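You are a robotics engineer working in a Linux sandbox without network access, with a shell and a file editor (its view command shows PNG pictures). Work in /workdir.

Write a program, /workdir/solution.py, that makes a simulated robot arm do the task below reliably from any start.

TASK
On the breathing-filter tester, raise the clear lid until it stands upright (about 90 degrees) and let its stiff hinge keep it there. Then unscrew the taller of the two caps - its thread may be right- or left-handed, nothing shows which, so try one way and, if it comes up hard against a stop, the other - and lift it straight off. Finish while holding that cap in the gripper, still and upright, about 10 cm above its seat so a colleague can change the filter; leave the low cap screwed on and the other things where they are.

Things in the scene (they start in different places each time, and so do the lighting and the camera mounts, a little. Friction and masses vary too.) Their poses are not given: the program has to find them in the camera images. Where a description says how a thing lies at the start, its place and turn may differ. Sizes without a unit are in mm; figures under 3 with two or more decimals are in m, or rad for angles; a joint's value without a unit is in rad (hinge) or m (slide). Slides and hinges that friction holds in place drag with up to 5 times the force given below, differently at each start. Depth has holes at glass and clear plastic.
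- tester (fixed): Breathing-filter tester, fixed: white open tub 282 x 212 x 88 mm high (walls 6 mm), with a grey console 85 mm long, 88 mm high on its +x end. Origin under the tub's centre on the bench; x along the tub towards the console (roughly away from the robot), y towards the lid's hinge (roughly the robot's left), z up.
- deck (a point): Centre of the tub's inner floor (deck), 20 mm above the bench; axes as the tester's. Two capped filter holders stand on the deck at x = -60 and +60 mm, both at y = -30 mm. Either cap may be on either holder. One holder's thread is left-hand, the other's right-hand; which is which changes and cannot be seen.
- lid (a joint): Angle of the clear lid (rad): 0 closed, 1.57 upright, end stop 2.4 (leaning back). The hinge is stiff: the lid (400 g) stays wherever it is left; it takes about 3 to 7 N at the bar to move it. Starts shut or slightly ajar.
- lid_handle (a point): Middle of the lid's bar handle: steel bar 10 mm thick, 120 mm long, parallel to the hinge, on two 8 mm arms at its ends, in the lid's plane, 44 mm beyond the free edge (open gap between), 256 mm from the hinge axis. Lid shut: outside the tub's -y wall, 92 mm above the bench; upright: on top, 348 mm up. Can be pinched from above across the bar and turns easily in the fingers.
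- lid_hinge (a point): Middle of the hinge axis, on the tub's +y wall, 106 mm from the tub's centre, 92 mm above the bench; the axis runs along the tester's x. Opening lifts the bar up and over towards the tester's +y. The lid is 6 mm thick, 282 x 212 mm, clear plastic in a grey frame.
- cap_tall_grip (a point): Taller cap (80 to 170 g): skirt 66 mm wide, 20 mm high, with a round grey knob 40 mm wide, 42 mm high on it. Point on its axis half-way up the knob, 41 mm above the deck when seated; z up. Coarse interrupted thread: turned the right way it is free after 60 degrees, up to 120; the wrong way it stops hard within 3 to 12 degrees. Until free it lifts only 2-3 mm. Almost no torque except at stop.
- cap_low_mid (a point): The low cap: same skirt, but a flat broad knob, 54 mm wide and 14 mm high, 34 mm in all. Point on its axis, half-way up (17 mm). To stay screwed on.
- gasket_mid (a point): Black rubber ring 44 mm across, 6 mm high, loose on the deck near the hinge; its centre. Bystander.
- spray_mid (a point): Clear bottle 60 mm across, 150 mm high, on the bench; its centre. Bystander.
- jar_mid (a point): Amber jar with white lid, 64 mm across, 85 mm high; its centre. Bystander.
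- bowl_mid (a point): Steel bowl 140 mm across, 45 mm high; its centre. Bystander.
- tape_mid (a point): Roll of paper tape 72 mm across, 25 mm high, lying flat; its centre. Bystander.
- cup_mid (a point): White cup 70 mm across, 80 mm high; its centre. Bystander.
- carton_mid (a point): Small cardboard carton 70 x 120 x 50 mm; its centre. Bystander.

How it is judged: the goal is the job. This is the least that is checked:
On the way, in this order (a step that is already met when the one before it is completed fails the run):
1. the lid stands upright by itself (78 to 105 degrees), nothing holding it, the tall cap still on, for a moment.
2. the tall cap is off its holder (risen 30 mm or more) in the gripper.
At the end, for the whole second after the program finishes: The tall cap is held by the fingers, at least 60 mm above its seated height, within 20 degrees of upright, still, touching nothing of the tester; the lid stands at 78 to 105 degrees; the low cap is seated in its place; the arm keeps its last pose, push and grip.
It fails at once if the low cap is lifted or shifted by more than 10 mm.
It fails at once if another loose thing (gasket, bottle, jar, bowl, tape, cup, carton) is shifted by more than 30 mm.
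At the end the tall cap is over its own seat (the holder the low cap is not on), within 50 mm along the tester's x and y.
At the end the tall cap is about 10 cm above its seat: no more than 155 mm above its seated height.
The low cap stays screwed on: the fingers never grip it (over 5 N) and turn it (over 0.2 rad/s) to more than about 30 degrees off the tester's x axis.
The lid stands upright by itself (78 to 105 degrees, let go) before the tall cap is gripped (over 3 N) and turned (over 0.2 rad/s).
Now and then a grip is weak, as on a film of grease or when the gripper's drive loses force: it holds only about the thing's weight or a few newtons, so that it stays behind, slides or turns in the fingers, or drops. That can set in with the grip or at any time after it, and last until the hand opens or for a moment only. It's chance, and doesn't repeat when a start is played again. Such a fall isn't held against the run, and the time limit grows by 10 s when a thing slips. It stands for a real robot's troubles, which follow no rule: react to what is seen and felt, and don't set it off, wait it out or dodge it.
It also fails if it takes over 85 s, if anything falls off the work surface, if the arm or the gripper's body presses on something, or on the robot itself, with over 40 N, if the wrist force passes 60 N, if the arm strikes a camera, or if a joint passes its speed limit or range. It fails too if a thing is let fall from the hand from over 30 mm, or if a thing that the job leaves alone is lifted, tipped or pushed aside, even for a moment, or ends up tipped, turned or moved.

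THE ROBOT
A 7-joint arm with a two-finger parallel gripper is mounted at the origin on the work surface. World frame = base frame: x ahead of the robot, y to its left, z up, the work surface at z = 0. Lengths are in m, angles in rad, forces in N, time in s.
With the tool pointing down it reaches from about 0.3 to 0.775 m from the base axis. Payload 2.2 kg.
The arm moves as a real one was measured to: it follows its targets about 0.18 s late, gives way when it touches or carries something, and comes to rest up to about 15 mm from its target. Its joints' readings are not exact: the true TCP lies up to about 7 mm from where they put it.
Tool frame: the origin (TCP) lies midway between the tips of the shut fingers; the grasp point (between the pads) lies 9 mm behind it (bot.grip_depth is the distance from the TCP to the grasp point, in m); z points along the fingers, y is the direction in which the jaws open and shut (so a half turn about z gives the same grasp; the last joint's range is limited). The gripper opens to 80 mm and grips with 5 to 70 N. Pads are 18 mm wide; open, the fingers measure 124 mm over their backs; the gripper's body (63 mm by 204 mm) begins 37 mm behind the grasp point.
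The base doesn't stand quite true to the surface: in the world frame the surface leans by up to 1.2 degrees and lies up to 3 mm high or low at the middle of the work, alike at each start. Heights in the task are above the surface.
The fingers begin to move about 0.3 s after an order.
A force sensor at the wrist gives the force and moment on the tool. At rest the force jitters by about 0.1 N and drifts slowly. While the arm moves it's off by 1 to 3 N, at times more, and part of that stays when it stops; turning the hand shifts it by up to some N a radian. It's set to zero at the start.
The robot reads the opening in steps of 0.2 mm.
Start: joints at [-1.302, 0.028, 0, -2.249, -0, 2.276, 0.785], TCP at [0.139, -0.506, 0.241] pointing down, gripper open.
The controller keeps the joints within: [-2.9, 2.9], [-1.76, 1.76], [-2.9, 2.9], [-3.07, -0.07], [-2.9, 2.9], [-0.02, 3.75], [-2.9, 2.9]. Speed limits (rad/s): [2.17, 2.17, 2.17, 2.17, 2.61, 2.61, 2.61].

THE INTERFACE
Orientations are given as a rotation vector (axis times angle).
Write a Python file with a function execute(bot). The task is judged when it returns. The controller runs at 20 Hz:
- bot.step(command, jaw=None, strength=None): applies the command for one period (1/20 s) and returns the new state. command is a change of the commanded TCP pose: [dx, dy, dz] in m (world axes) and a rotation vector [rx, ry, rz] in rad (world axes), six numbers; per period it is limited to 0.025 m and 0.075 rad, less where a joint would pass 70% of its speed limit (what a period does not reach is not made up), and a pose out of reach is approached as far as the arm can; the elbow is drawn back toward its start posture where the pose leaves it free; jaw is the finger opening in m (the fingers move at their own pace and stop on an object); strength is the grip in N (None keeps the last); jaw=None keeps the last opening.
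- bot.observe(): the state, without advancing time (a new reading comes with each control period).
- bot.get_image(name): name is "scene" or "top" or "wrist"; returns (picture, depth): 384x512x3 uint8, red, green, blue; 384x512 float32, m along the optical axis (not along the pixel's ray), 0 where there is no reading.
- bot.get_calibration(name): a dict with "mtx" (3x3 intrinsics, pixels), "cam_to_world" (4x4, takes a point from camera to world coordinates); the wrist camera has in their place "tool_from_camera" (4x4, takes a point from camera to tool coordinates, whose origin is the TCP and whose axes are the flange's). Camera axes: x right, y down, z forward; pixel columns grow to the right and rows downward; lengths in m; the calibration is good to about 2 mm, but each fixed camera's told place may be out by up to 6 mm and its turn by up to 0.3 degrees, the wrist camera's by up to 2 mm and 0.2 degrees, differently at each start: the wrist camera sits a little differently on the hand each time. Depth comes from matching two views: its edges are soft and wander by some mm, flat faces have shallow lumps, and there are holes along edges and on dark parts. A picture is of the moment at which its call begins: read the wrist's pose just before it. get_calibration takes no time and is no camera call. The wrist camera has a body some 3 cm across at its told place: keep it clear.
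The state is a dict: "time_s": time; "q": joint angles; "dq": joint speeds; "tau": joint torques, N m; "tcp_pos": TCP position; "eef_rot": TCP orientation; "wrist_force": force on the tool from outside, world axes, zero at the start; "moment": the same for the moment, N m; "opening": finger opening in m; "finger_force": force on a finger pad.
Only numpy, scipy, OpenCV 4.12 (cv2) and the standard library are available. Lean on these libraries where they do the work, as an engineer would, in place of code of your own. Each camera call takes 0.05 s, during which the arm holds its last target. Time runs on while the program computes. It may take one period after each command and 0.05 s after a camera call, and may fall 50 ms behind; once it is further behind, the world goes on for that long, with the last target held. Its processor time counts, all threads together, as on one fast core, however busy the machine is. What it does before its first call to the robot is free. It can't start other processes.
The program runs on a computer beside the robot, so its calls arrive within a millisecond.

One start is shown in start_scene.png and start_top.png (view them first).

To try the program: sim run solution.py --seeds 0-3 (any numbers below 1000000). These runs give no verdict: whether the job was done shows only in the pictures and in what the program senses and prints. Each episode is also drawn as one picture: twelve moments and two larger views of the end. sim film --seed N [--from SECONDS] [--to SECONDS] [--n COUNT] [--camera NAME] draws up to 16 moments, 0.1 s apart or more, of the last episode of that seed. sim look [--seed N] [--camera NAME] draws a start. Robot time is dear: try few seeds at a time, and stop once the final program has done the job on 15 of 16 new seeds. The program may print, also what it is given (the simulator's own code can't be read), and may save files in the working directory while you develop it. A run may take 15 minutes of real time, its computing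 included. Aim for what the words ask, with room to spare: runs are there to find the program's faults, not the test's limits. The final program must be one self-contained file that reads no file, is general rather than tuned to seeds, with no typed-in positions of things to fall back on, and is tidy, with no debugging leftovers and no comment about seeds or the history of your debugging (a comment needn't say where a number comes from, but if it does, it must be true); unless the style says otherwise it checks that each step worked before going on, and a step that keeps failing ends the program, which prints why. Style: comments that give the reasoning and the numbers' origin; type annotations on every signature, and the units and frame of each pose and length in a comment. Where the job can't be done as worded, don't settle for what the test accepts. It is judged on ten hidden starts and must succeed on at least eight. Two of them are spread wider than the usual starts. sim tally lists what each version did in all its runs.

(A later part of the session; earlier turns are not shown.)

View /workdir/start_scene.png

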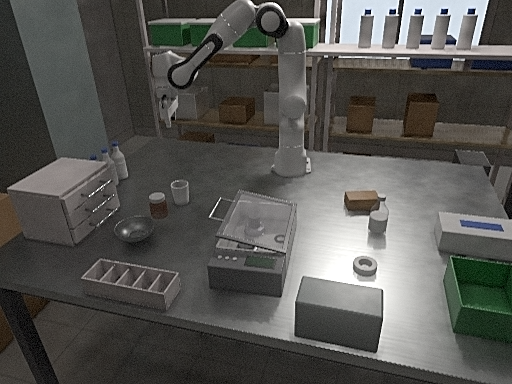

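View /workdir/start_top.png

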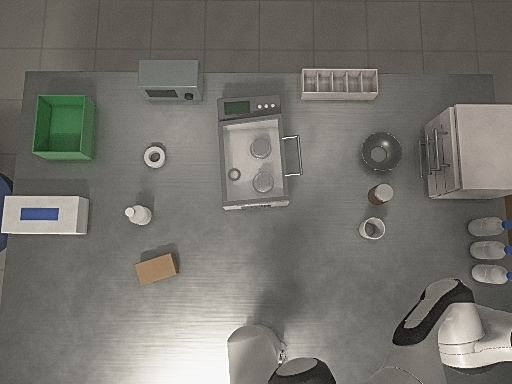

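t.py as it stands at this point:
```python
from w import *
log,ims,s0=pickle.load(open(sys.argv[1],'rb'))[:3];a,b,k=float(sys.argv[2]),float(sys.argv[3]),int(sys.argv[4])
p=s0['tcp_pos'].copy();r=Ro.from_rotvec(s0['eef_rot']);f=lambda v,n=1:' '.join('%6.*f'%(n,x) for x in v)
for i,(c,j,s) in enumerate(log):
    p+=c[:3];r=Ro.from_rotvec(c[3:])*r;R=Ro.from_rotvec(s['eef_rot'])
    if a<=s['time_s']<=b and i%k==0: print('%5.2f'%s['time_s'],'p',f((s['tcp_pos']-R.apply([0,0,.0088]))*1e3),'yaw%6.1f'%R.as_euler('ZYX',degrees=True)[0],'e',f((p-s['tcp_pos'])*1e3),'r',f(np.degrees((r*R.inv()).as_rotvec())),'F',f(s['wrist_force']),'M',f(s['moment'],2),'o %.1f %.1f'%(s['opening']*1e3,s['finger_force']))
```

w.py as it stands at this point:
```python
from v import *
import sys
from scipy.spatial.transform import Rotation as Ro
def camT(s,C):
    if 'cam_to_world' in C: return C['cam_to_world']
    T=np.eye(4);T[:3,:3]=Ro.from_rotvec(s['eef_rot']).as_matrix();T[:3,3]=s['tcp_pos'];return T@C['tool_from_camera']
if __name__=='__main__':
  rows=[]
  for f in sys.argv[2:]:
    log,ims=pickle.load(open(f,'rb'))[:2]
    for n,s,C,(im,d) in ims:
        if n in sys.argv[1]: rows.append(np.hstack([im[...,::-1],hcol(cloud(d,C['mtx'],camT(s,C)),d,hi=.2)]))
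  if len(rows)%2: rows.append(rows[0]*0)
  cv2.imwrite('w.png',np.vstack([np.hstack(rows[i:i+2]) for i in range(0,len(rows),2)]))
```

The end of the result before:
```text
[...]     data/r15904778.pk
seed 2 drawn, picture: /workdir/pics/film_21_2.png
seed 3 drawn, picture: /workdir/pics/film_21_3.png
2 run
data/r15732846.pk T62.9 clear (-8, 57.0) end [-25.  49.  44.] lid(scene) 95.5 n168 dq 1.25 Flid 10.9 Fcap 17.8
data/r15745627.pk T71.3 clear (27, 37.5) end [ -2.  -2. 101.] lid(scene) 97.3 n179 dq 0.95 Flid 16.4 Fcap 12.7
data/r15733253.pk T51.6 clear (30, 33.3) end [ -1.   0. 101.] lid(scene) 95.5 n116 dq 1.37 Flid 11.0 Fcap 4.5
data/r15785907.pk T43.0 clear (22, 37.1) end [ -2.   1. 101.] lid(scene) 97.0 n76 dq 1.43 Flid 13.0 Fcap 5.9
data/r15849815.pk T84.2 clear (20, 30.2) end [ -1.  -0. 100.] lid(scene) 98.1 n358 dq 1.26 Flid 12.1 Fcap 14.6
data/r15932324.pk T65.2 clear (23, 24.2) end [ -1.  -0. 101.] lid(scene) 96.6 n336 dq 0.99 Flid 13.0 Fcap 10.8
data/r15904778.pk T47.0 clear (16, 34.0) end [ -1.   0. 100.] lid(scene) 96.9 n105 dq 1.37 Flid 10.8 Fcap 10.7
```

```bash
cd /workdir; python3 t.py data/r15849815.pk 20 33 4;echo; python3 t.py data/r15849815.pk 38 42 2; echo; python3 t.py data/r15732846.pk 36 50 6
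cat > s.py <<'E'
from w import *
rows=[]
for a in sys.argv[1:]:
    f,ts=a.split(':');ims=[i for i in pickle.load(open(f,'rb'))[1] if i[0]=='wrist']
    for t in ts.split(','):
        n,s,C,(im,d)=min(ims,key=lambda i:abs(i[1]['time_s']-float(t)));I=np.hstack([im[...,::-1],hcol(cloud(d,C['mtx'],camT(s,C)),d,hi=.12)]).copy()
        cv2.putText(I,'%.1f'%s['time_s'],(5,25),0,.8,(0,255,255),2);rows.append(I)
if len(rows)%2: rows.append(rows[0]*0)
cv2.imwrite('w.png',np.vstack([np.hstack(rows[i:i+2]) for i in range(0,len(rows),2)]))
E
python3 s.py data/r15849815.pk:20,27.9,35,39.8 data/r15732846.pk:40,45,50,63
```

View /workdir/w.png

```text
20.15 p  524.4  -15.7  160.3 yaw  47.5 e    0.8   -0.9  -23.3 r    0.2   -0.8    0.4 F    0.3    0.3   -1.0 M  -0.37   0.34   0.02 o 70.0 0.0
20.35 p  523.7  -14.4  138.2 yaw  47.4 e    4.3   -2.0  -20.1 r    0.5   -1.2    0.9 F    1.9   -0.9   -1.9 M  -0.34   0.35   0.02 o 70.0 0.0
20.55 p  521.3  -14.6  117.9 yaw  47.8 e    9.9   -1.9  -12.4 r    0.8   -1.4    1.0 F   -0.1   -1.3    0.8 M  -0.36   0.38   0.03 o 70.0 0.0
20.75 p  522.4  -15.1  106.1 yaw  48.3 e   11.5   -1.4   -3.8 r    1.0   -1.4    0.8 F    1.3   -0.8   -1.7 M  -0.36   0.37   0.01 o 70.0 0.0
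20.95 p  525.8  -15.4  103.0 yaw  48.6 e   10.2   -1.1   -5.3 r    0.9   -1.2    0.5 F    0.8   -0.4   -0.3 M  -0.36   0.35   0.03 o 70.0 0.0
21.15 p  528.2  -15.3   99.9 yaw  48.7 e    9.9   -1.0  -11.1 r    0.8   -1.0    0.4 F    0.6   -0.1   -0.0 M  -0.36   0.35   0.02 o 70.0 0.0
21.35 p  529.7  -15.1   91.4 yaw  48.6 e   10.0   -1.3  -13.8 r    0.7   -0.9    0.4 F    0.4   -0.3    0.9 M  -0.34   0.36   0.03 o 70.0 0.0
21.55 p  530.8  -15.0   80.0 yaw  48.6 e    9.7   -1.5  -11.1 r    0.8   -1.0    0.3 F    1.1   -0.4   -0.4 M  -0.37   0.36   0.02 o 70.0 0.0
21.75 p  531.9  -15.2   70.9 yaw  48.5 e    8.9   -1.3   -4.1 r    0.8   -1.1    0.3 F    0.8    0.0   -1.2 M  -0.37   0.38   0.02 o 70.0 0.0
21.95 p  533.0  -15.3   68.3 yaw  48.3 e    7.5   -1.3   -0.4 r    0.6   -1.1    0.5 F    0.8   -0.9   -0.0 M  -0.38   0.37   0.01 o 70.0 0.0
22.15 p  533.8  -15.0   69.1 yaw  48.2 e    5.9   -1.6    0.1 r    0.4   -0.9    0.7 F    0.5   -0.7   -0.0 M  -0.37   0.36   0.02 o 70.0 0.0
22.35 p  534.2  -14.8   69.6 yaw  48.2 e    4.5   -2.0    0.6 r    0.1   -0.7    0.8 F    0.5   -0.5    0.4 M  -0.36   0.36   0.02 o 70.0 0.0
22.55 p  534.5  -14.7   70.0 yaw  48.2 e    3.0   -2.4    1.1 r   -0.2   -0.5    1.0 F    0.6   -0.6   -0.3 M  -0.37   0.38   0.03 o 70.0 0.0
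22.75 p  534.8  -15.1   70.3 yaw  48.6 e    1.3   -2.1    1.4 r   -0.2   -0.3    0.6 F    0.8   -0.4    0.0 M  -0.37   0.37   0.03 o 70.0 0.0
22.95 p  535.1  -15.9   70.5 yaw  49.2 e   -0.1   -1.3    1.6 r   -0.1    0.0   -0.0 F    0.5   -0.5    0.3 M  -0.37   0.38   0.03 o 70.0 0.0
23.15 p  535.4  -16.4   70.8 yaw  49.5 e   -0.3   -0.8    1.3 r    0.0    0.3   -0.7 F    0.3   -0.4    0.1 M  -0.36   0.37   0.02 o 70.0 0.0
23.35 p  535.7  -16.5   71.0 yaw  49.3 e   -0.6   -0.6    1.1 r    0.1    0.4   -0.9 F    0.4   -0.8    0.0 M  -0.36   0.37   0.03 o 59.1 0.0
23.55 p  536.0  -16.3   71.3 yaw  48.9 e   -1.0   -0.9    0.8 r    0.1    0.3   -0.8 F   -0.1    0.6   -0.1 M  -0.04   0.53   0.08 o 39.4 30.5
23.75 p  536.3  -16.1   71.6 yaw  48.6 e   -1.3   -1.1    0.5 r    0.1    0.3   -0.7 F    0.6    0.0   -1.0 M  -0.31   0.46   0.04 o 39.2 44.8
23.95 p  536.7  -16.0   72.0 yaw  48.6 e   -1.7   -1.2    0.1 r    0.1    0.3    0.3 F    0.3   -0.0   -1.4 M  -0.32   0.47   0.05 o 39.4 33.8
24.15 p  537.1  -15.6   72.2 yaw  49.5 e   -2.1   -1.5   -0.1 r    0.3    0.5    1.8 F    0.4    0.0   -0.8 M  -0.26   0.47   0.05 o 39.4 33.8
24.35 p  536.3  -15.0   72.0 yaw  51.0 e   -1.4   -2.0    0.1 r    0.6    0.4    4.1 F    0.7   -1.0   -0.3 M  -0.40   0.39   0.01 o 39.4 33.8
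24.55 p  533.8  -15.0   71.2 yaw  54.0 e    1.1   -2.0    1.0 r    0.8   -0.0    6.0 F    0.9   -0.4    0.9 M  -0.24   0.26  -0.01 o 39.4 33.8
24.75 p  532.1  -15.4   71.3 yaw  58.8 e    2.7   -1.6    0.8 r    1.0   -0.1    7.1 F    2.2   -1.3   -1.3 M  -0.58   0.14  -0.10 o 39.4 33.8
24.95 p  530.5  -16.7   72.0 yaw  64.6 e    4.3   -0.3    0.1 r    1.2   -0.2    7.7 F    0.8   -1.2   -1.1 M  -0.66   0.12  -0.09 o 39.4 33.8
25.15 p  529.9  -16.8   73.0 yaw  71.0 e    4.9   -0.3   -0.9 r    1.3   -0.1    8.0 F    1.3   -0.7   -2.1 M  -0.68   0.06  -0.09 o 39.4 33.8
25.35 p  530.1  -16.6   73.5 yaw  77.7 e    4.8   -0.5   -1.4 r    1.3   -0.0    8.2 F    1.1   -1.0   -1.9 M  -0.67   0.01  -0.10 o 39.4 33.8
25.55 p  530.1  -16.1   73.8 yaw  84.6 e    4.7   -1.0   -1.7 r    1.3    0.1    8.3 F    1.3   -1.4   -1.9 M  -0.68  -0.01  -0.07 o 39.4 33.8
25.75 p  530.1  -15.1   74.0 yaw  91.5 e    4.8   -2.2   -2.0 r    1.1    0.2    8.2 F   -0.4   -1.2   -0.5 M  -0.66   0.00  -0.06 o 39.4 33.8
25.95 p  529.7  -13.7   74.2 yaw  98.4 e    5.2   -3.6   -2.2 r    1.0    0.2    8.1 F    1.1   -1.4   -0.6 M  -0.70   0.04  -0.02 o 39.4 33.8
26.15 p  529.1  -12.9   74.3 yaw 105.2 e    5.8   -4.4   -2.2 r    0.7    0.2    7.9 F    0.8   -0.7   -0.7 M  -0.63   0.04   0.01 o 39.4 33.8
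26.35 p  528.8  -13.6   74.3 yaw 111.7 e    6.1   -3.8   -2.3 r    0.5    0.3    7.7 F   -0.4   -1.0   -1.0 M  -0.58  -0.02  -0.02 o 39.4 33.8
26.55 p  528.7  -14.3   74.3 yaw 117.8 e    6.2   -3.1   -2.3 r    0.2    0.4    7.3 F    1.1   -0.1   -0.5 M  -0.57  -0.10  -0.00 o 39.4 33.8
26.75 p  529.0  -14.5   74.1 yaw 123.5 e    6.0   -2.9   -2.1 r    0.2    0.5    6.8 F    0.0   -0.3    0.0 M  -0.57  -0.14   0.01 o 39.4 33.8
26.95 p  529.0  -14.2   74.0 yaw 128.4 e    6.0   -3.1   -1.9 r    0.2    0.5    6.0 F    0.2   -0.8   -1.0 M  -0.57  -0.18  -0.01 o 39.4 33.8
27.15 p  529.2  -13.9   73.8 yaw 132.6 e    5.9   -3.4   -1.8 r    0.2    0.6    5.1 F   -0.0   -0.5    0.3 M  -0.54  -0.22  -0.01 o 39.4 33.8
27.35 p  529.2  -13.6   73.8 yaw 135.7 e    5.9   -3.7   -1.8 r    0.1    0.6    4.1 F    0.4   -0.1   -0.3 M  -0.45  -0.20  -0.01 o 39.4 33.8
27.55 p  529.5  -13.1   73.8 yaw 137.8 e    5.7   -4.1   -1.8 r   -0.0    0.6    2.9 F    0.0   -0.2    0.1 M  -0.40  -0.23   0.01 o 39.2 33.8
27.75 p  529.8  -12.9   73.8 yaw 138.6 e    5.4   -4.3   -1.8 r    0.0    0.6    1.9 F   -0.3    0.3    0.5 M  -0.28  -0.18  -0.02 o 39.2 33.8
28.00 p  530.4  -12.8   73.8 yaw 138.8 e    5.0   -4.7   -1.9 r    0.3    0.6    1.3 F   -0.3    1.0    1.0 M  -0.13  -0.15  -0.03 o 39.2 33.8
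28.20 p  530.9  -13.0   73.9 yaw 138.8 e    5.1   -5.5    0.4 r    0.7    0.6    0.7 F   -0.6    1.7    1.1 M   0.04  -0.24  -0.08 o 39.2 33.8
28.45 p  532.3  -14.3   74.8 yaw 138.8 e    3.9   -4.9    5.6 r    1.2    0.6    0.3 F    0.7    1.7    0.2 M   0.05  -0.37  -0.09 o 39.2 33.8
28.70 p  532.2  -14.8   75.4 yaw 138.3 e    3.9   -4.5   14.6 r    1.3    0.3    0.4 F    0.1    2.1   -3.4 M  -0.05  -0.51  -0.10 o 39.2 33.8
28.95 p  530.7  -14.1   79.9 yaw 138.0 e    5.5   -5.3   19.4 r    0.9   -0.6    0.5 F   -5.7    4.9   -1.2 M   0.62   0.73  -0.01 o 38.3 33.8
29.15 p  521.1   -2.8   89.3 yaw 138.4 e    5.6   -7.9   -7.0 r   -0.6   -1.9   -0.8 F   -5.3    4.4    3.3 M   0.49   0.96   0.03 o 8.4 3.6
29.35 p  521.8   -0.0   87.0 yaw 138.7 e    4.2  -10.1   -3.9 r   -0.4   -1.9   -1.4 F   -4.4    5.6    3.4 M   0.82   0.72  -0.13 o 0.5 4.1
29.55 p  521.3    2.8   85.7 yaw 138.8 e   -0.3   -1.9    1.8 r    0.1    0.2   -0.2 F   -0.8    1.3    0.3 M  -0.22  -0.25  -0.01 o 0.5 0.6
29.75 p  521.1    2.7   85.3 yaw 138.9 e   -0.1   -1.7    2.3 r    0.4    0.2   -0.4 F   -0.9    0.7    0.7 M  -0.14  -0.15  -0.01 o 0.5 1.0
29.95 p  521.0    2.6   85.0 yaw 138.8 e   -0.0   -1.6    2.6 r    0.6    0.2   -0.5 F   -0.9    1.5    1.0 M  -0.09  -0.16  -0.03 o 0.5 1.0
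30.15 p  521.2    4.9   85.2 yaw 138.7 e   -0.3   -3.5    2.6 r    0.6    0.2   -0.5 F    1.1    0.8   -0.3 M  -0.29  -0.49  -0.04 o 16.2 0.0
30.35 p  521.0    2.1   84.9 yaw 138.4 e   -0.2   -0.7    3.0 r    0.9    0.2   -0.2 F    0.7   -0.4   -0.6 M  -0.40  -0.46   0.01 o 36.0 0.0
30.55 p  521.0   -0.1   84.6 yaw 138.1 e   -0.1    1.4    3.2 r    1.1    0.1    0.2 F    0.7    0.2   -0.3 M  -0.40  -0.44   0.01 o 56.1 0.0
30.75 p  521.0    0.4   84.6 yaw 138.0 e   -0.1    0.9    3.3 r    1.3    0.1    0.6 F    0.6   -0.0    0.1 M  -0.38  -0.46   0.02 o 69.5 0.0
30.95 p  521.0    0.9   84.5 yaw 138.0 e   -0.1    0.5    3.4 r    1.4    0.0    0.8 F    0.5    0.2   -0.2 M  -0.38  -0.45   0.01 o 70.0 0.0
31.15 p  521.2    0.8   85.0 yaw 138.3 e   -0.2    0.8   20.5 r    1.3    0.2    0.7 F    0.9    0.3   -1.0 M  -0.40  -0.47   0.00 o 70.0 0.0
31.35 p  521.8    0.7   98.7 yaw 138.3 e   -0.9    1.5   30.5 r    1.2    0.3    0.4 F    2.2    0.6    0.0 M  -0.40  -0.46   0.01 o 70.0 0.0
31.55 p  523.0    0.8  123.0 yaw 138.6 e   -2.3    1.4   10.0 r    1.1    0.7   -0.7 F   -0.4   -0.8    0.7 M  -0.36  -0.42   0.00 o 70.0 0.0
31.75 p  524.0    0.9  130.8 yaw 138.0 e   -3.7    1.1    1.6 r    0.6    1.1   -3.9 F    1.0    0.4    0.5 M  -0.38  -0.42   0.01 o 70.0 0.0
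31.95 p  524.4   -0.5  130.9 yaw 134.4 e   -4.5    1.8   -0.6 r   -0.1    0.6   -7.0 F    1.3   -1.0    0.5 M  -0.42  -0.41   0.01 o 70.0 0.0
32.15 p  526.0   -1.5  128.4 yaw 127.8 e   -6.1    1.9    0.0 r   -0.6   -0.0   -9.1 F    0.6    0.2    0.4 M  -0.47  -0.37   0.02 o 70.0 0.0
32.35 p  527.7   -2.1  123.5 yaw 119.2 e   -8.4    1.1    4.9 r   -0.8   -0.3  -10.5 F    0.7   -0.9   -0.8 M  -0.52  -0.32   0.00 o 70.0 0.0
32.55 p  528.3   -3.4  122.5 yaw 109.5 e   -9.5    0.5    7.5 r   -0.7   -0.4  -11.4 F    0.3   -0.4   -1.0 M  -0.53  -0.20  -0.01 o 70.0 0.0
32.75 p  528.3   -5.1  124.7 yaw  99.0 e   -9.7    0.2    6.8 r   -0.5   -0.3  -11.7 F   -0.0    0.1    0.5 M  -0.54  -0.10  -0.00 o 70.0 0.0
32.95 p  527.9   -6.9  126.5 yaw  88.3 e   -8.9   -0.0    5.4 r   -0.3   -0.2  -11.4 F    1.5   -1.9    0.6 M  -0.54   0.02   0.02 o 70.0 0.0

38.05 p  536.9  -16.7   68.4 yaw  48.3 e    7.5   -1.3   -0.4 r    0.7   -1.1    0.5 F    0.3   -0.2   -0.3 M  -0.36   0.36   0.04 o 70.0 0.0
38.15 p  537.4  -16.6   68.8 yaw  48.3 e    6.7   -1.4   -0.1 r    0.5   -1.0    0.6 F    0.1   -0.8    0.6 M  -0.37   0.36   0.03 o 70.0 0.0
38.25 p  537.7  -16.4   69.2 yaw  48.2 e    5.9   -1.6    0.1 r    0.4   -0.9    0.7 F    0.7   -0.7   -0.2 M  -0.36   0.37   0.03 o 70.0 0.0
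38.35 p  537.9  -16.3   69.4 yaw  48.2 e    5.2   -1.8    0.4 r    0.3   -0.8    0.8 F    0.6   -0.3    0.1 M  -0.36   0.36   0.02 o 70.0 0.0
38.45 p  538.0  -16.2   69.6 yaw  48.2 e    4.5   -2.0    0.7 r    0.2   -0.7    0.8 F    0.4   -0.6    0.2 M  -0.36   0.37   0.01 o 70.0 0.0
38.55 p  538.1  -16.2   69.8 yaw  48.1 e    3.8   -2.2    0.9 r    0.0   -0.6    0.9 F    0.4   -0.4    0.2 M  -0.36   0.37   0.02 o 70.0 0.0
38.65 p  538.2  -16.2   69.9 yaw  48.1 e    3.1   -2.4    1.2 r   -0.1   -0.5    1.0 F    0.3   -0.5    0.0 M  -0.36   0.37   0.02 o 70.0 0.0
38.75 p  538.3  -16.3   70.0 yaw  48.3 e    2.4   -2.4    1.4 r   -0.2   -0.4    0.9 F    0.2   -0.3   -0.4 M  -0.38   0.38   0.03 o 70.0 0.0
38.85 p  538.5  -16.5   70.2 yaw  48.6 e    1.6   -2.2    1.7 r   -0.2   -0.3    0.7 F   -0.1   -0.2    0.2 M  -0.37   0.37   0.02 o 70.0 0.0
38.95 p  538.6  -16.9   70.3 yaw  48.8 e    0.8   -1.9    1.8 r   -0.2   -0.2    0.4 F    0.2    0.0   -0.1 M  -0.37   0.37   0.03 o 70.0 0.0
39.05 p  538.8  -17.2   70.4 yaw  49.1 e    0.3   -1.5    1.9 r   -0.1   -0.1    0.1 F    0.6   -0.3   -0.4 M  -0.37   0.36   0.02 o 70.0 0.0
39.15 p  538.9  -17.5   70.5 yaw  49.3 e    0.2   -1.2    1.8 r   -0.0    0.1   -0.2 F    0.6   -0.6    0.2 M  -0.37   0.38   0.01 o 70.0 0.0
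39.25 p  539.0  -17.8   70.6 yaw  49.5 e    0.1   -0.9    1.7 r    0.0    0.2   -0.6 F   -0.1   -0.2   -0.2 M  -0.37   0.37   0.03 o 70.0 0.0
39.35 p  539.1  -18.0   70.7 yaw  49.5 e   -0.0   -0.7    1.6 r    0.1    0.3   -0.8 F    0.4   -0.3   -0.1 M  -0.37   0.37   0.03 o 67.9 0.0
39.45 p  539.2  -18.1   70.8 yaw  49.4 e   -0.2   -0.6    1.5 r    0.2    0.3   -0.9 F    0.4   -0.7    0.3 M  -0.38   0.37   0.02 o 59.1 0.0
39.55 p  539.4  -18.1   70.9 yaw  49.2 e   -0.3   -0.6    1.4 r    0.2    0.3   -0.9 F    0.2   -0.7   -0.0 M  -0.36   0.38   0.02 o 49.2 0.0
39.65 p  538.1  -16.4   70.7 yaw  49.0 e    1.0   -2.3    1.7 r    0.0    0.1   -1.0 F   -3.3    1.7    0.4 M   0.19   0.92   0.28 o 39.4 25.8
39.75 p  538.1  -15.6   70.8 yaw  48.9 e    0.8   -3.0    1.6 r   -0.0    0.0   -1.0 F    0.6   -0.4   -1.2 M  -0.37   0.41   0.04 o 39.2 60.0
39.90 p  538.2  -16.2   71.0 yaw  48.6 e    0.4   -2.5    1.7 r   -0.0   -0.0   -0.8 F   -1.4    0.2   -0.9 M  -0.18   0.76   0.14 o 39.7 8.4
40.00 p  538.3  -16.1   71.1 yaw  48.5 e   -0.5   -2.7    1.8 r   -0.1   -0.1   -0.8 F   -1.0    0.5   -0.6 M  -0.24   0.70   0.13 o 39.7 7.8
40.10 p  538.4  -16.0   71.2 yaw  48.4 e   -2.2   -2.6    1.7 r   -0.2   -0.1   -0.7 F   -0.6   -0.1   -0.5 M  -0.26   0.61   0.10 o 39.7 7.8
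40.20 p  538.2  -16.1   71.3 yaw  48.4 e   -4.2   -2.1    1.6 r   -0.3   -0.2   -0.7 F    0.1   -0.1   -0.6 M  -0.31   0.49   0.07 o 39.7 7.8
40.30 p  537.8  -16.4   71.3 yaw  48.3 e   -5.7   -1.5    1.6 r   -0.4   -0.1   -0.6 F    0.9   -0.1   -0.2 M  -0.29   0.37   0.04 o 39.7 7.8
40.40 p  537.4  -16.4   71.2 yaw  48.2 e   -5.9   -1.4    1.6 r   -0.4    0.0   -0.5 F    0.8   -0.7    0.2 M  -0.33   0.32   0.01 o 39.7 7.8
40.50 p  537.1  -16.4   71.3 yaw  48.3 e   -5.6   -1.3    1.6 r   -0.4    0.2   -0.4 F    0.6   -0.5    0.2 M  -0.30   0.32   0.01 o 39.7 7.8
40.60 p  536.9  -16.4   71.3 yaw  48.4 e   -5.5   -1.3    1.6 r   -0.3    0.2   -0.4 F    0.8   -0.1    0.3 M  -0.31   0.32   0.01 o 39.7 7.8
40.70 p  536.8  -16.4   71.3 yaw  48.4 e    0.1    0.0    0.0 r    0.0   -0.0   -0.0 F    0.8   -0.2    0.3 M  -0.32   0.34   0.01 o 39.7 7.8
40.80 p  537.0  -16.1   71.5 yaw  48.6 e   -0.1   -0.3   -0.2 r    0.1    0.0   -0.2 F    0.3   -0.3   -0.3 M  -0.39   0.41   0.02 o 39.7 7.8
40.90 p  537.2  -15.8   71.8 yaw  48.8 e   -0.4   -0.6   -0.5 r    0.1    0.1   -0.5 F    0.5   -0.7   -0.7 M  -0.40   0.42   0.02 o 39.7 7.8
41.00 p  537.4  -15.7   72.1 yaw  48.9 e   -0.5   -0.7   -0.8 r    0.1    0.1   -0.6 F    0.2   -0.5   -1.1 M  -0.39   0.42   0.03 o 39.7 7.8
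41.10 p  537.5  -15.7   72.2 yaw  48.8 e   -0.6   -0.7   -0.9 r    0.0    0.1   -0.7 F    0.4   -0.7   -0.7 M  -0.40   0.41   0.02 o 39.7 7.8
41.20 p  537.6  -15.8   72.2 yaw  48.8 e   -0.7   -0.7   -0.9 r    0.0    0.1   -0.8 F    0.3   -0.7   -1.1 M  -0.40   0.43   0.03 o 39.7 7.8
41.30 p  537.7  -15.8   72.2 yaw  48.7 e   -0.8   -0.6   -1.0 r   -0.0    0.1   -0.8 F    0.4   -0.4    0.1 M  -0.37   0.37   0.02 o 42.0 0.0
41.40 p  537.9  -15.8   72.5 yaw  48.6 e   -1.1   -0.6   -1.2 r   -0.0    0.1   -0.7 F   -0.0   -0.8   -0.5 M  -0.37   0.37   0.03 o 50.6 0.0
41.50 p  538.2  -15.7   72.8 yaw  48.5 e   -1.3   -0.7   -1.5 r   -0.0    0.1   -0.7 F    0.5   -0.8   -0.2 M  -0.36   0.37   0.03 o 60.4 0.0
41.60 p  538.4  -15.7   73.0 yaw  48.5 e   -1.5   -0.7   -1.7 r   -0.1    0.1   -0.7 F    0.4   -0.9   -0.3 M  -0.37   0.37   0.01 o 68.4 0.0
41.70 p  538.6  -15.7   73.2 yaw  48.4 e   -1.7   -0.7   -1.9 r   -0.1    0.2   -0.7 F    0.6   -0.8   -0.0 M  -0.36   0.37   0.03 o 69.8 0.0
41.80 p  538.8  -15.7   73.4 yaw  48.4 e   -1.9   -0.7   -2.1 r   -0.1    0.2   -0.6 F    0.6   -0.5   -0.3 M  -0.34   0.36   0.02 o 70.0 0.0
41.90 p  538.9  -15.7   73.5 yaw  48.4 e   -2.2   -0.7   -1.6 r   -0.1    0.2   -0.6 F    0.4   -0.7    0.0 M  -0.35   0.37   0.03 o 70.0 0.0
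42.00 p  539.0  -15.7   73.7 yaw  48.4 e   -2.6   -0.7    4.2 r   -0.1    0.2   -0.6 F    0.7   -0.5    0.1 M  -0.34   0.38   0.02 o 70.0 0.0

36.30 p  445.9   26.1  155.3 yaw 144.3 e   -9.4   -2.1   14.6 r   -1.2    0.6   -0.3 F   -0.6   -1.7   -1.1 M  -0.43  -0.44  -0.02 o 39.2 60.0
36.65 p  444.3   26.3  170.2 yaw 144.3 e   -7.0   -2.4    9.6 r   -1.3    0.7   -0.2 F   -0.1   -1.3   -0.8 M  -0.44  -0.46  -0.03 o 39.2 60.0
36.95 p  444.0   26.1  174.5 yaw 144.3 e   -5.0   -2.3    5.3 r   -1.2    0.9   -0.2 F   -0.2   -0.9   -0.2 M  -0.40  -0.41  -0.02 o 45.8 0.0
37.25 p  443.9   26.0  174.5 yaw 144.3 e   -3.2   -2.2    4.6 r   -1.1    0.9   -0.2 F   -0.2   -1.4   -0.2 M  -0.41  -0.42  -0.02 o 35.1 0.0
37.55 p  443.9   25.9  174.5 yaw 144.3 e   -1.4   -2.1    3.8 r   -1.1    1.0   -0.2 F   -0.5   -1.4   -0.2 M  -0.40  -0.42  -0.03 o 5.2 0.0
37.85 p  443.9   25.9  174.4 yaw 144.3 e    0.4   -2.0    3.1 r   -1.0    1.1   -0.2 F   -0.2   -1.3   -0.2 M  -0.39  -0.41  -0.01 o 0.5 0.0
38.15 p  443.9   25.9  174.4 yaw 144.3 e    0.7   -1.9    3.0 r   -1.0    1.2   -0.2 F   -0.3   -1.4   -0.4 M  -0.39  -0.40  -0.03 o 0.5 0.0
38.45 p  443.9   26.0  174.4 yaw 144.3 e    0.0   -0.1    0.0 r    0.0   -0.0   -0.0 F   -0.2   -1.3   -0.3 M  -0.38  -0.40  -0.03 o 0.5 0.0
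38.75 p  443.9   26.0  174.4 yaw 144.4 e    0.0   -0.1    0.0 r    0.0   -0.0   -0.0 F   -0.3   -1.5   -0.1 M  -0.40  -0.40  -0.03 o 0.5 0.0
39.05 p  443.9   25.9  174.4 yaw 144.3 e    0.0   -0.0    0.0 r    0.0   -0.0   -0.0 F   -0.4   -1.3   -0.2 M  -0.39  -0.40  -0.03 o 21.2 0.0
39.35 p  443.9   25.8  174.4 yaw 144.3 e    0.0    0.0    0.0 r    0.1   -0.0   -0.0 F   -0.2   -1.4   -0.3 M  -0.40  -0.40  -0.03 o 51.1 0.0
39.65 p  443.9   25.8  174.4 yaw 144.3 e    0.0    0.1    0.0 r    0.1   -0.0   -0.1 F   -0.3   -1.4   -0.1 M  -0.39  -0.40  -0.02 o 69.8 0.0
39.95 p  443.9   25.7  174.4 yaw 144.3 e    0.0    0.2    0.1 r    0.1   -0.0   -0.0 F   -0.2   -1.3   -0.3 M  -0.41  -0.42  -0.02 o 70.0 0.0
40.25 p  443.9   25.7  174.4 yaw 144.3 e    0.0    0.2    0.0 r    0.1   -0.0   -0.1 F   -0.4   -1.3   -0.1 M  -0.40  -0.40  -0.02 o 70.0 0.0
40.55 p  444.5   24.2  174.4 yaw 143.8 e   -0.4    2.0   -2.3 r    0.3   -0.0   -4.1 F    0.2   -1.4   -0.2 M  -0.39  -0.40  -0.00 o 70.0 0.0
40.85 p  447.5   24.6  172.4 yaw 137.3 e   -4.5    3.0   -6.6 r    0.3    0.1   -8.2 F    0.4   -0.4    0.2 M  -0.42  -0.36  -0.03 o 70.0 0.0
41.15 p  447.4   26.1  162.4 yaw 125.3 e   -6.3    1.7   -4.2 r    0.1    0.0  -10.5 F   -0.8   -2.4   -0.5 M  -0.49  -0.29  -0.02 o 70.0 0.0
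41.45 p  447.9   25.9  151.0 yaw 110.4 e   -8.4    1.3    1.8 r    0.0   -0.3  -11.4 F   -0.4   -1.1    0.3 M  -0.55  -0.15  -0.01 o 70.0 0.0
41.75 p  447.4   23.8  144.8 yaw  94.5 e   -9.2    3.7    3.3 r    0.1   -0.4  -11.2 F    0.3   -1.4    1.2 M  -0.57  -0.02  -0.04 o 70.0 0.0
42.05 p  445.6   24.0  140.3 yaw  79.4 e   -8.1    4.5    2.5 r    0.2   -0.3  -10.0 F   -2.0   -2.3    0.0 M  -0.55   0.16  -0.04 o 70.0 0.0
42.35 p  444.3   25.6  135.0 yaw  66.5 e   -6.2    3.4    2.4 r    0.3   -0.3   -7.9 F   -0.3   -1.4    0.1 M  -0.48   0.26  -0.04 o 70.0 0.0
42.65 p  443.7   25.9  132.5 yaw  57.5 e   -4.2    2.7    0.8 r    0.3   -0.2   -4.8 F   -1.1   -1.0   -0.2 M  -0.45   0.34  -0.04 o 70.0 0.0
42.95 p  443.7   25.7  132.1 yaw  53.9 e   -2.6    2.7   -1.5 r    0.2    0.0   -1.5 F   -1.0   -0.8   -0.2 M  -0.44   0.37  -0.04 o 70.0 0.0
43.25 p  443.4   25.6  131.6 yaw  53.8 e   -0.6    2.6   -3.5 r    0.1    0.0   -0.7 F   -0.9   -0.7    0.1 M  -0.43   0.35  -0.03 o 70.0 0.0
43.60 p  442.2   26.5  128.7 yaw  53.8 e   -1.3    9.7   -5.1 r    0.0   -0.3   -0.1 F   -0.8   -0.9    0.2 M  -0.47   0.34  -0.05 o 70.0 0.0
43.90 p  439.9   43.7  123.3 yaw  53.6 e   -9.6   15.2   -8.6 r   -0.4   -0.6    0.8 F   -1.0   -1.2    0.2 M  -0.44   0.32  -0.03 o 70.0 0.0
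44.20 p  428.4   69.1  112.9 yaw  54.0 e  -10.7    8.1   -6.0 r   -0.6   -0.7    1.0 F   -0.6   -1.5   -0.3 M  -0.40   0.37  -0.01 o 70.0 0.0
44.50 p  419.2   80.3  107.4 yaw  54.7 e   -4.4   -1.6   -3.3 r   -0.4   -0.6    0.8 F   -1.2   -0.1   -0.3 M  -0.40   0.37  -0.02 o 70.0 0.0
44.80 p  416.0   77.6  102.7 yaw  54.8 e   -0.5   -0.1  -12.0 r   -0.3   -0.4    0.8 F   -0.2   -0.9   -0.3 M  -0.42   0.34  -0.04 o 70.0 0.0
45.10 p  415.4   77.1  101.5 yaw  54.8 e   -1.3   -0.4    3.3 r   -0.2    0.6    0.0 F   -5.3   -1.7    6.5 M  -0.07   1.27   0.33 o 70.0 3.4
45.40 p  415.6   77.3  101.6 yaw  55.2 e   -1.4   -0.3    1.9 r    0.1    0.0   -0.3 F   -5.5   -1.1    6.6 M   0.03   1.30   0.36 o 70.0 3.4
45.70 p  415.6   77.3  101.6 yaw  55.2 e   -2.9   -0.4    4.3 r    0.2    0.0   -0.5 F   -5.4   -1.2    6.9 M   0.03   1.26   0.33 o 70.0 3.4
46.00 p  415.5   77.4  101.6 yaw  55.2 e   -4.0   -0.6    7.1 r    0.2    0.0   -0.6 F   -3.9   -1.1    4.9 M  -0.11   0.97   0.22 o 70.0 2.4
46.30 p  419.4   76.1  107.3 yaw  55.4 e   -8.0    1.4   26.4 r    0.7    0.3   -0.6 F   -1.2   -1.5   -0.7 M  -0.45   0.37  -0.04 o 70.0 0.0
46.60 p  423.8   72.9  126.9 yaw  55.4 e    0.4  -21.2   10.7 r    0.8    1.2   -0.8 F   -0.9    0.3    0.3 M  -0.34   0.41   0.00 o 70.0 0.0
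46.90 p  430.8   35.2  130.5 yaw  54.5 e    9.3  -11.7    7.2 r    1.1    0.9   -0.3 F    0.5   -2.3   -2.1 M  -0.49   0.36  -0.04 o 70.0 0.0
47.20 p  437.3   23.1  134.6 yaw  53.8 e    6.0    0.4    1.8 r    0.5    0.7    0.8 F   -1.2   -1.2   -0.5 M  -0.44   0.37  -0.05 o 70.0 0.0
47.55 p  439.5   23.8  133.8 yaw  54.1 e    4.9    3.5   -0.8 r    0.4    0.6    1.0 F   -1.3   -0.3   -0.0 M  -0.43   0.35  -0.02 o 70.0 0.0
47.85 p  437.2   31.9  128.6 yaw  55.0 e   -0.3   15.4   -4.8 r    0.2   -0.3    0.3 F   -0.3   -1.2   -0.1 M  -0.47   0.34  -0.03 o 70.0 0.0
48.15 p  433.6   57.2  119.5 yaw  54.6 e   -8.5   13.7   -6.2 r   -0.4   -0.7    0.3 F   -1.0    0.6    1.0 M  -0.43   0.31  -0.04 o 70.0 0.0
48.45 p  424.6   78.0  109.2 yaw  54.6 e   -7.2    0.5   -0.3 r   -0.5   -0.6    0.5 F   -1.6    0.2   -0.5 M  -0.40   0.37  -0.00 o 70.0 0.0
48.75 p  420.0   78.3  105.4 yaw  54.7 e   -5.1   -1.7   -5.3 r   -0.4   -0.4    0.6 F   -1.2    0.0    0.1 M  -0.44   0.35  -0.03 o 70.0 0.0
49.05 p  417.4   76.7  101.2 yaw  54.5 e   -0.2   -0.0    1.3 r   -0.1    0.4    0.1 F   -3.6   -1.4   10.8 M   0.30   0.87   0.15 o 70.0 5.7
49.35 p  417.8   76.9  101.6 yaw  55.0 e   -0.5   -0.2    0.7 r    0.1    0.0   -0.2 F   -4.9   -0.7    6.2 M   0.11   1.18   0.30 o 70.0 3.2
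49.65 p  417.8   76.9  101.6 yaw  55.0 e   -1.9   -0.2    2.8 r    0.1    0.0   -0.4 F   -4.9   -0.8    6.2 M   0.10   1.19   0.29 o 70.0 3.3
49.95 p  417.8   76.9  101.6 yaw  55.0 e   -3.2   -0.2    4.9 r    0.2    0.1   -0.5 F   -5.0   -0.7    6.0 M   0.10   1.18   0.28 o 70.0 3.2
```

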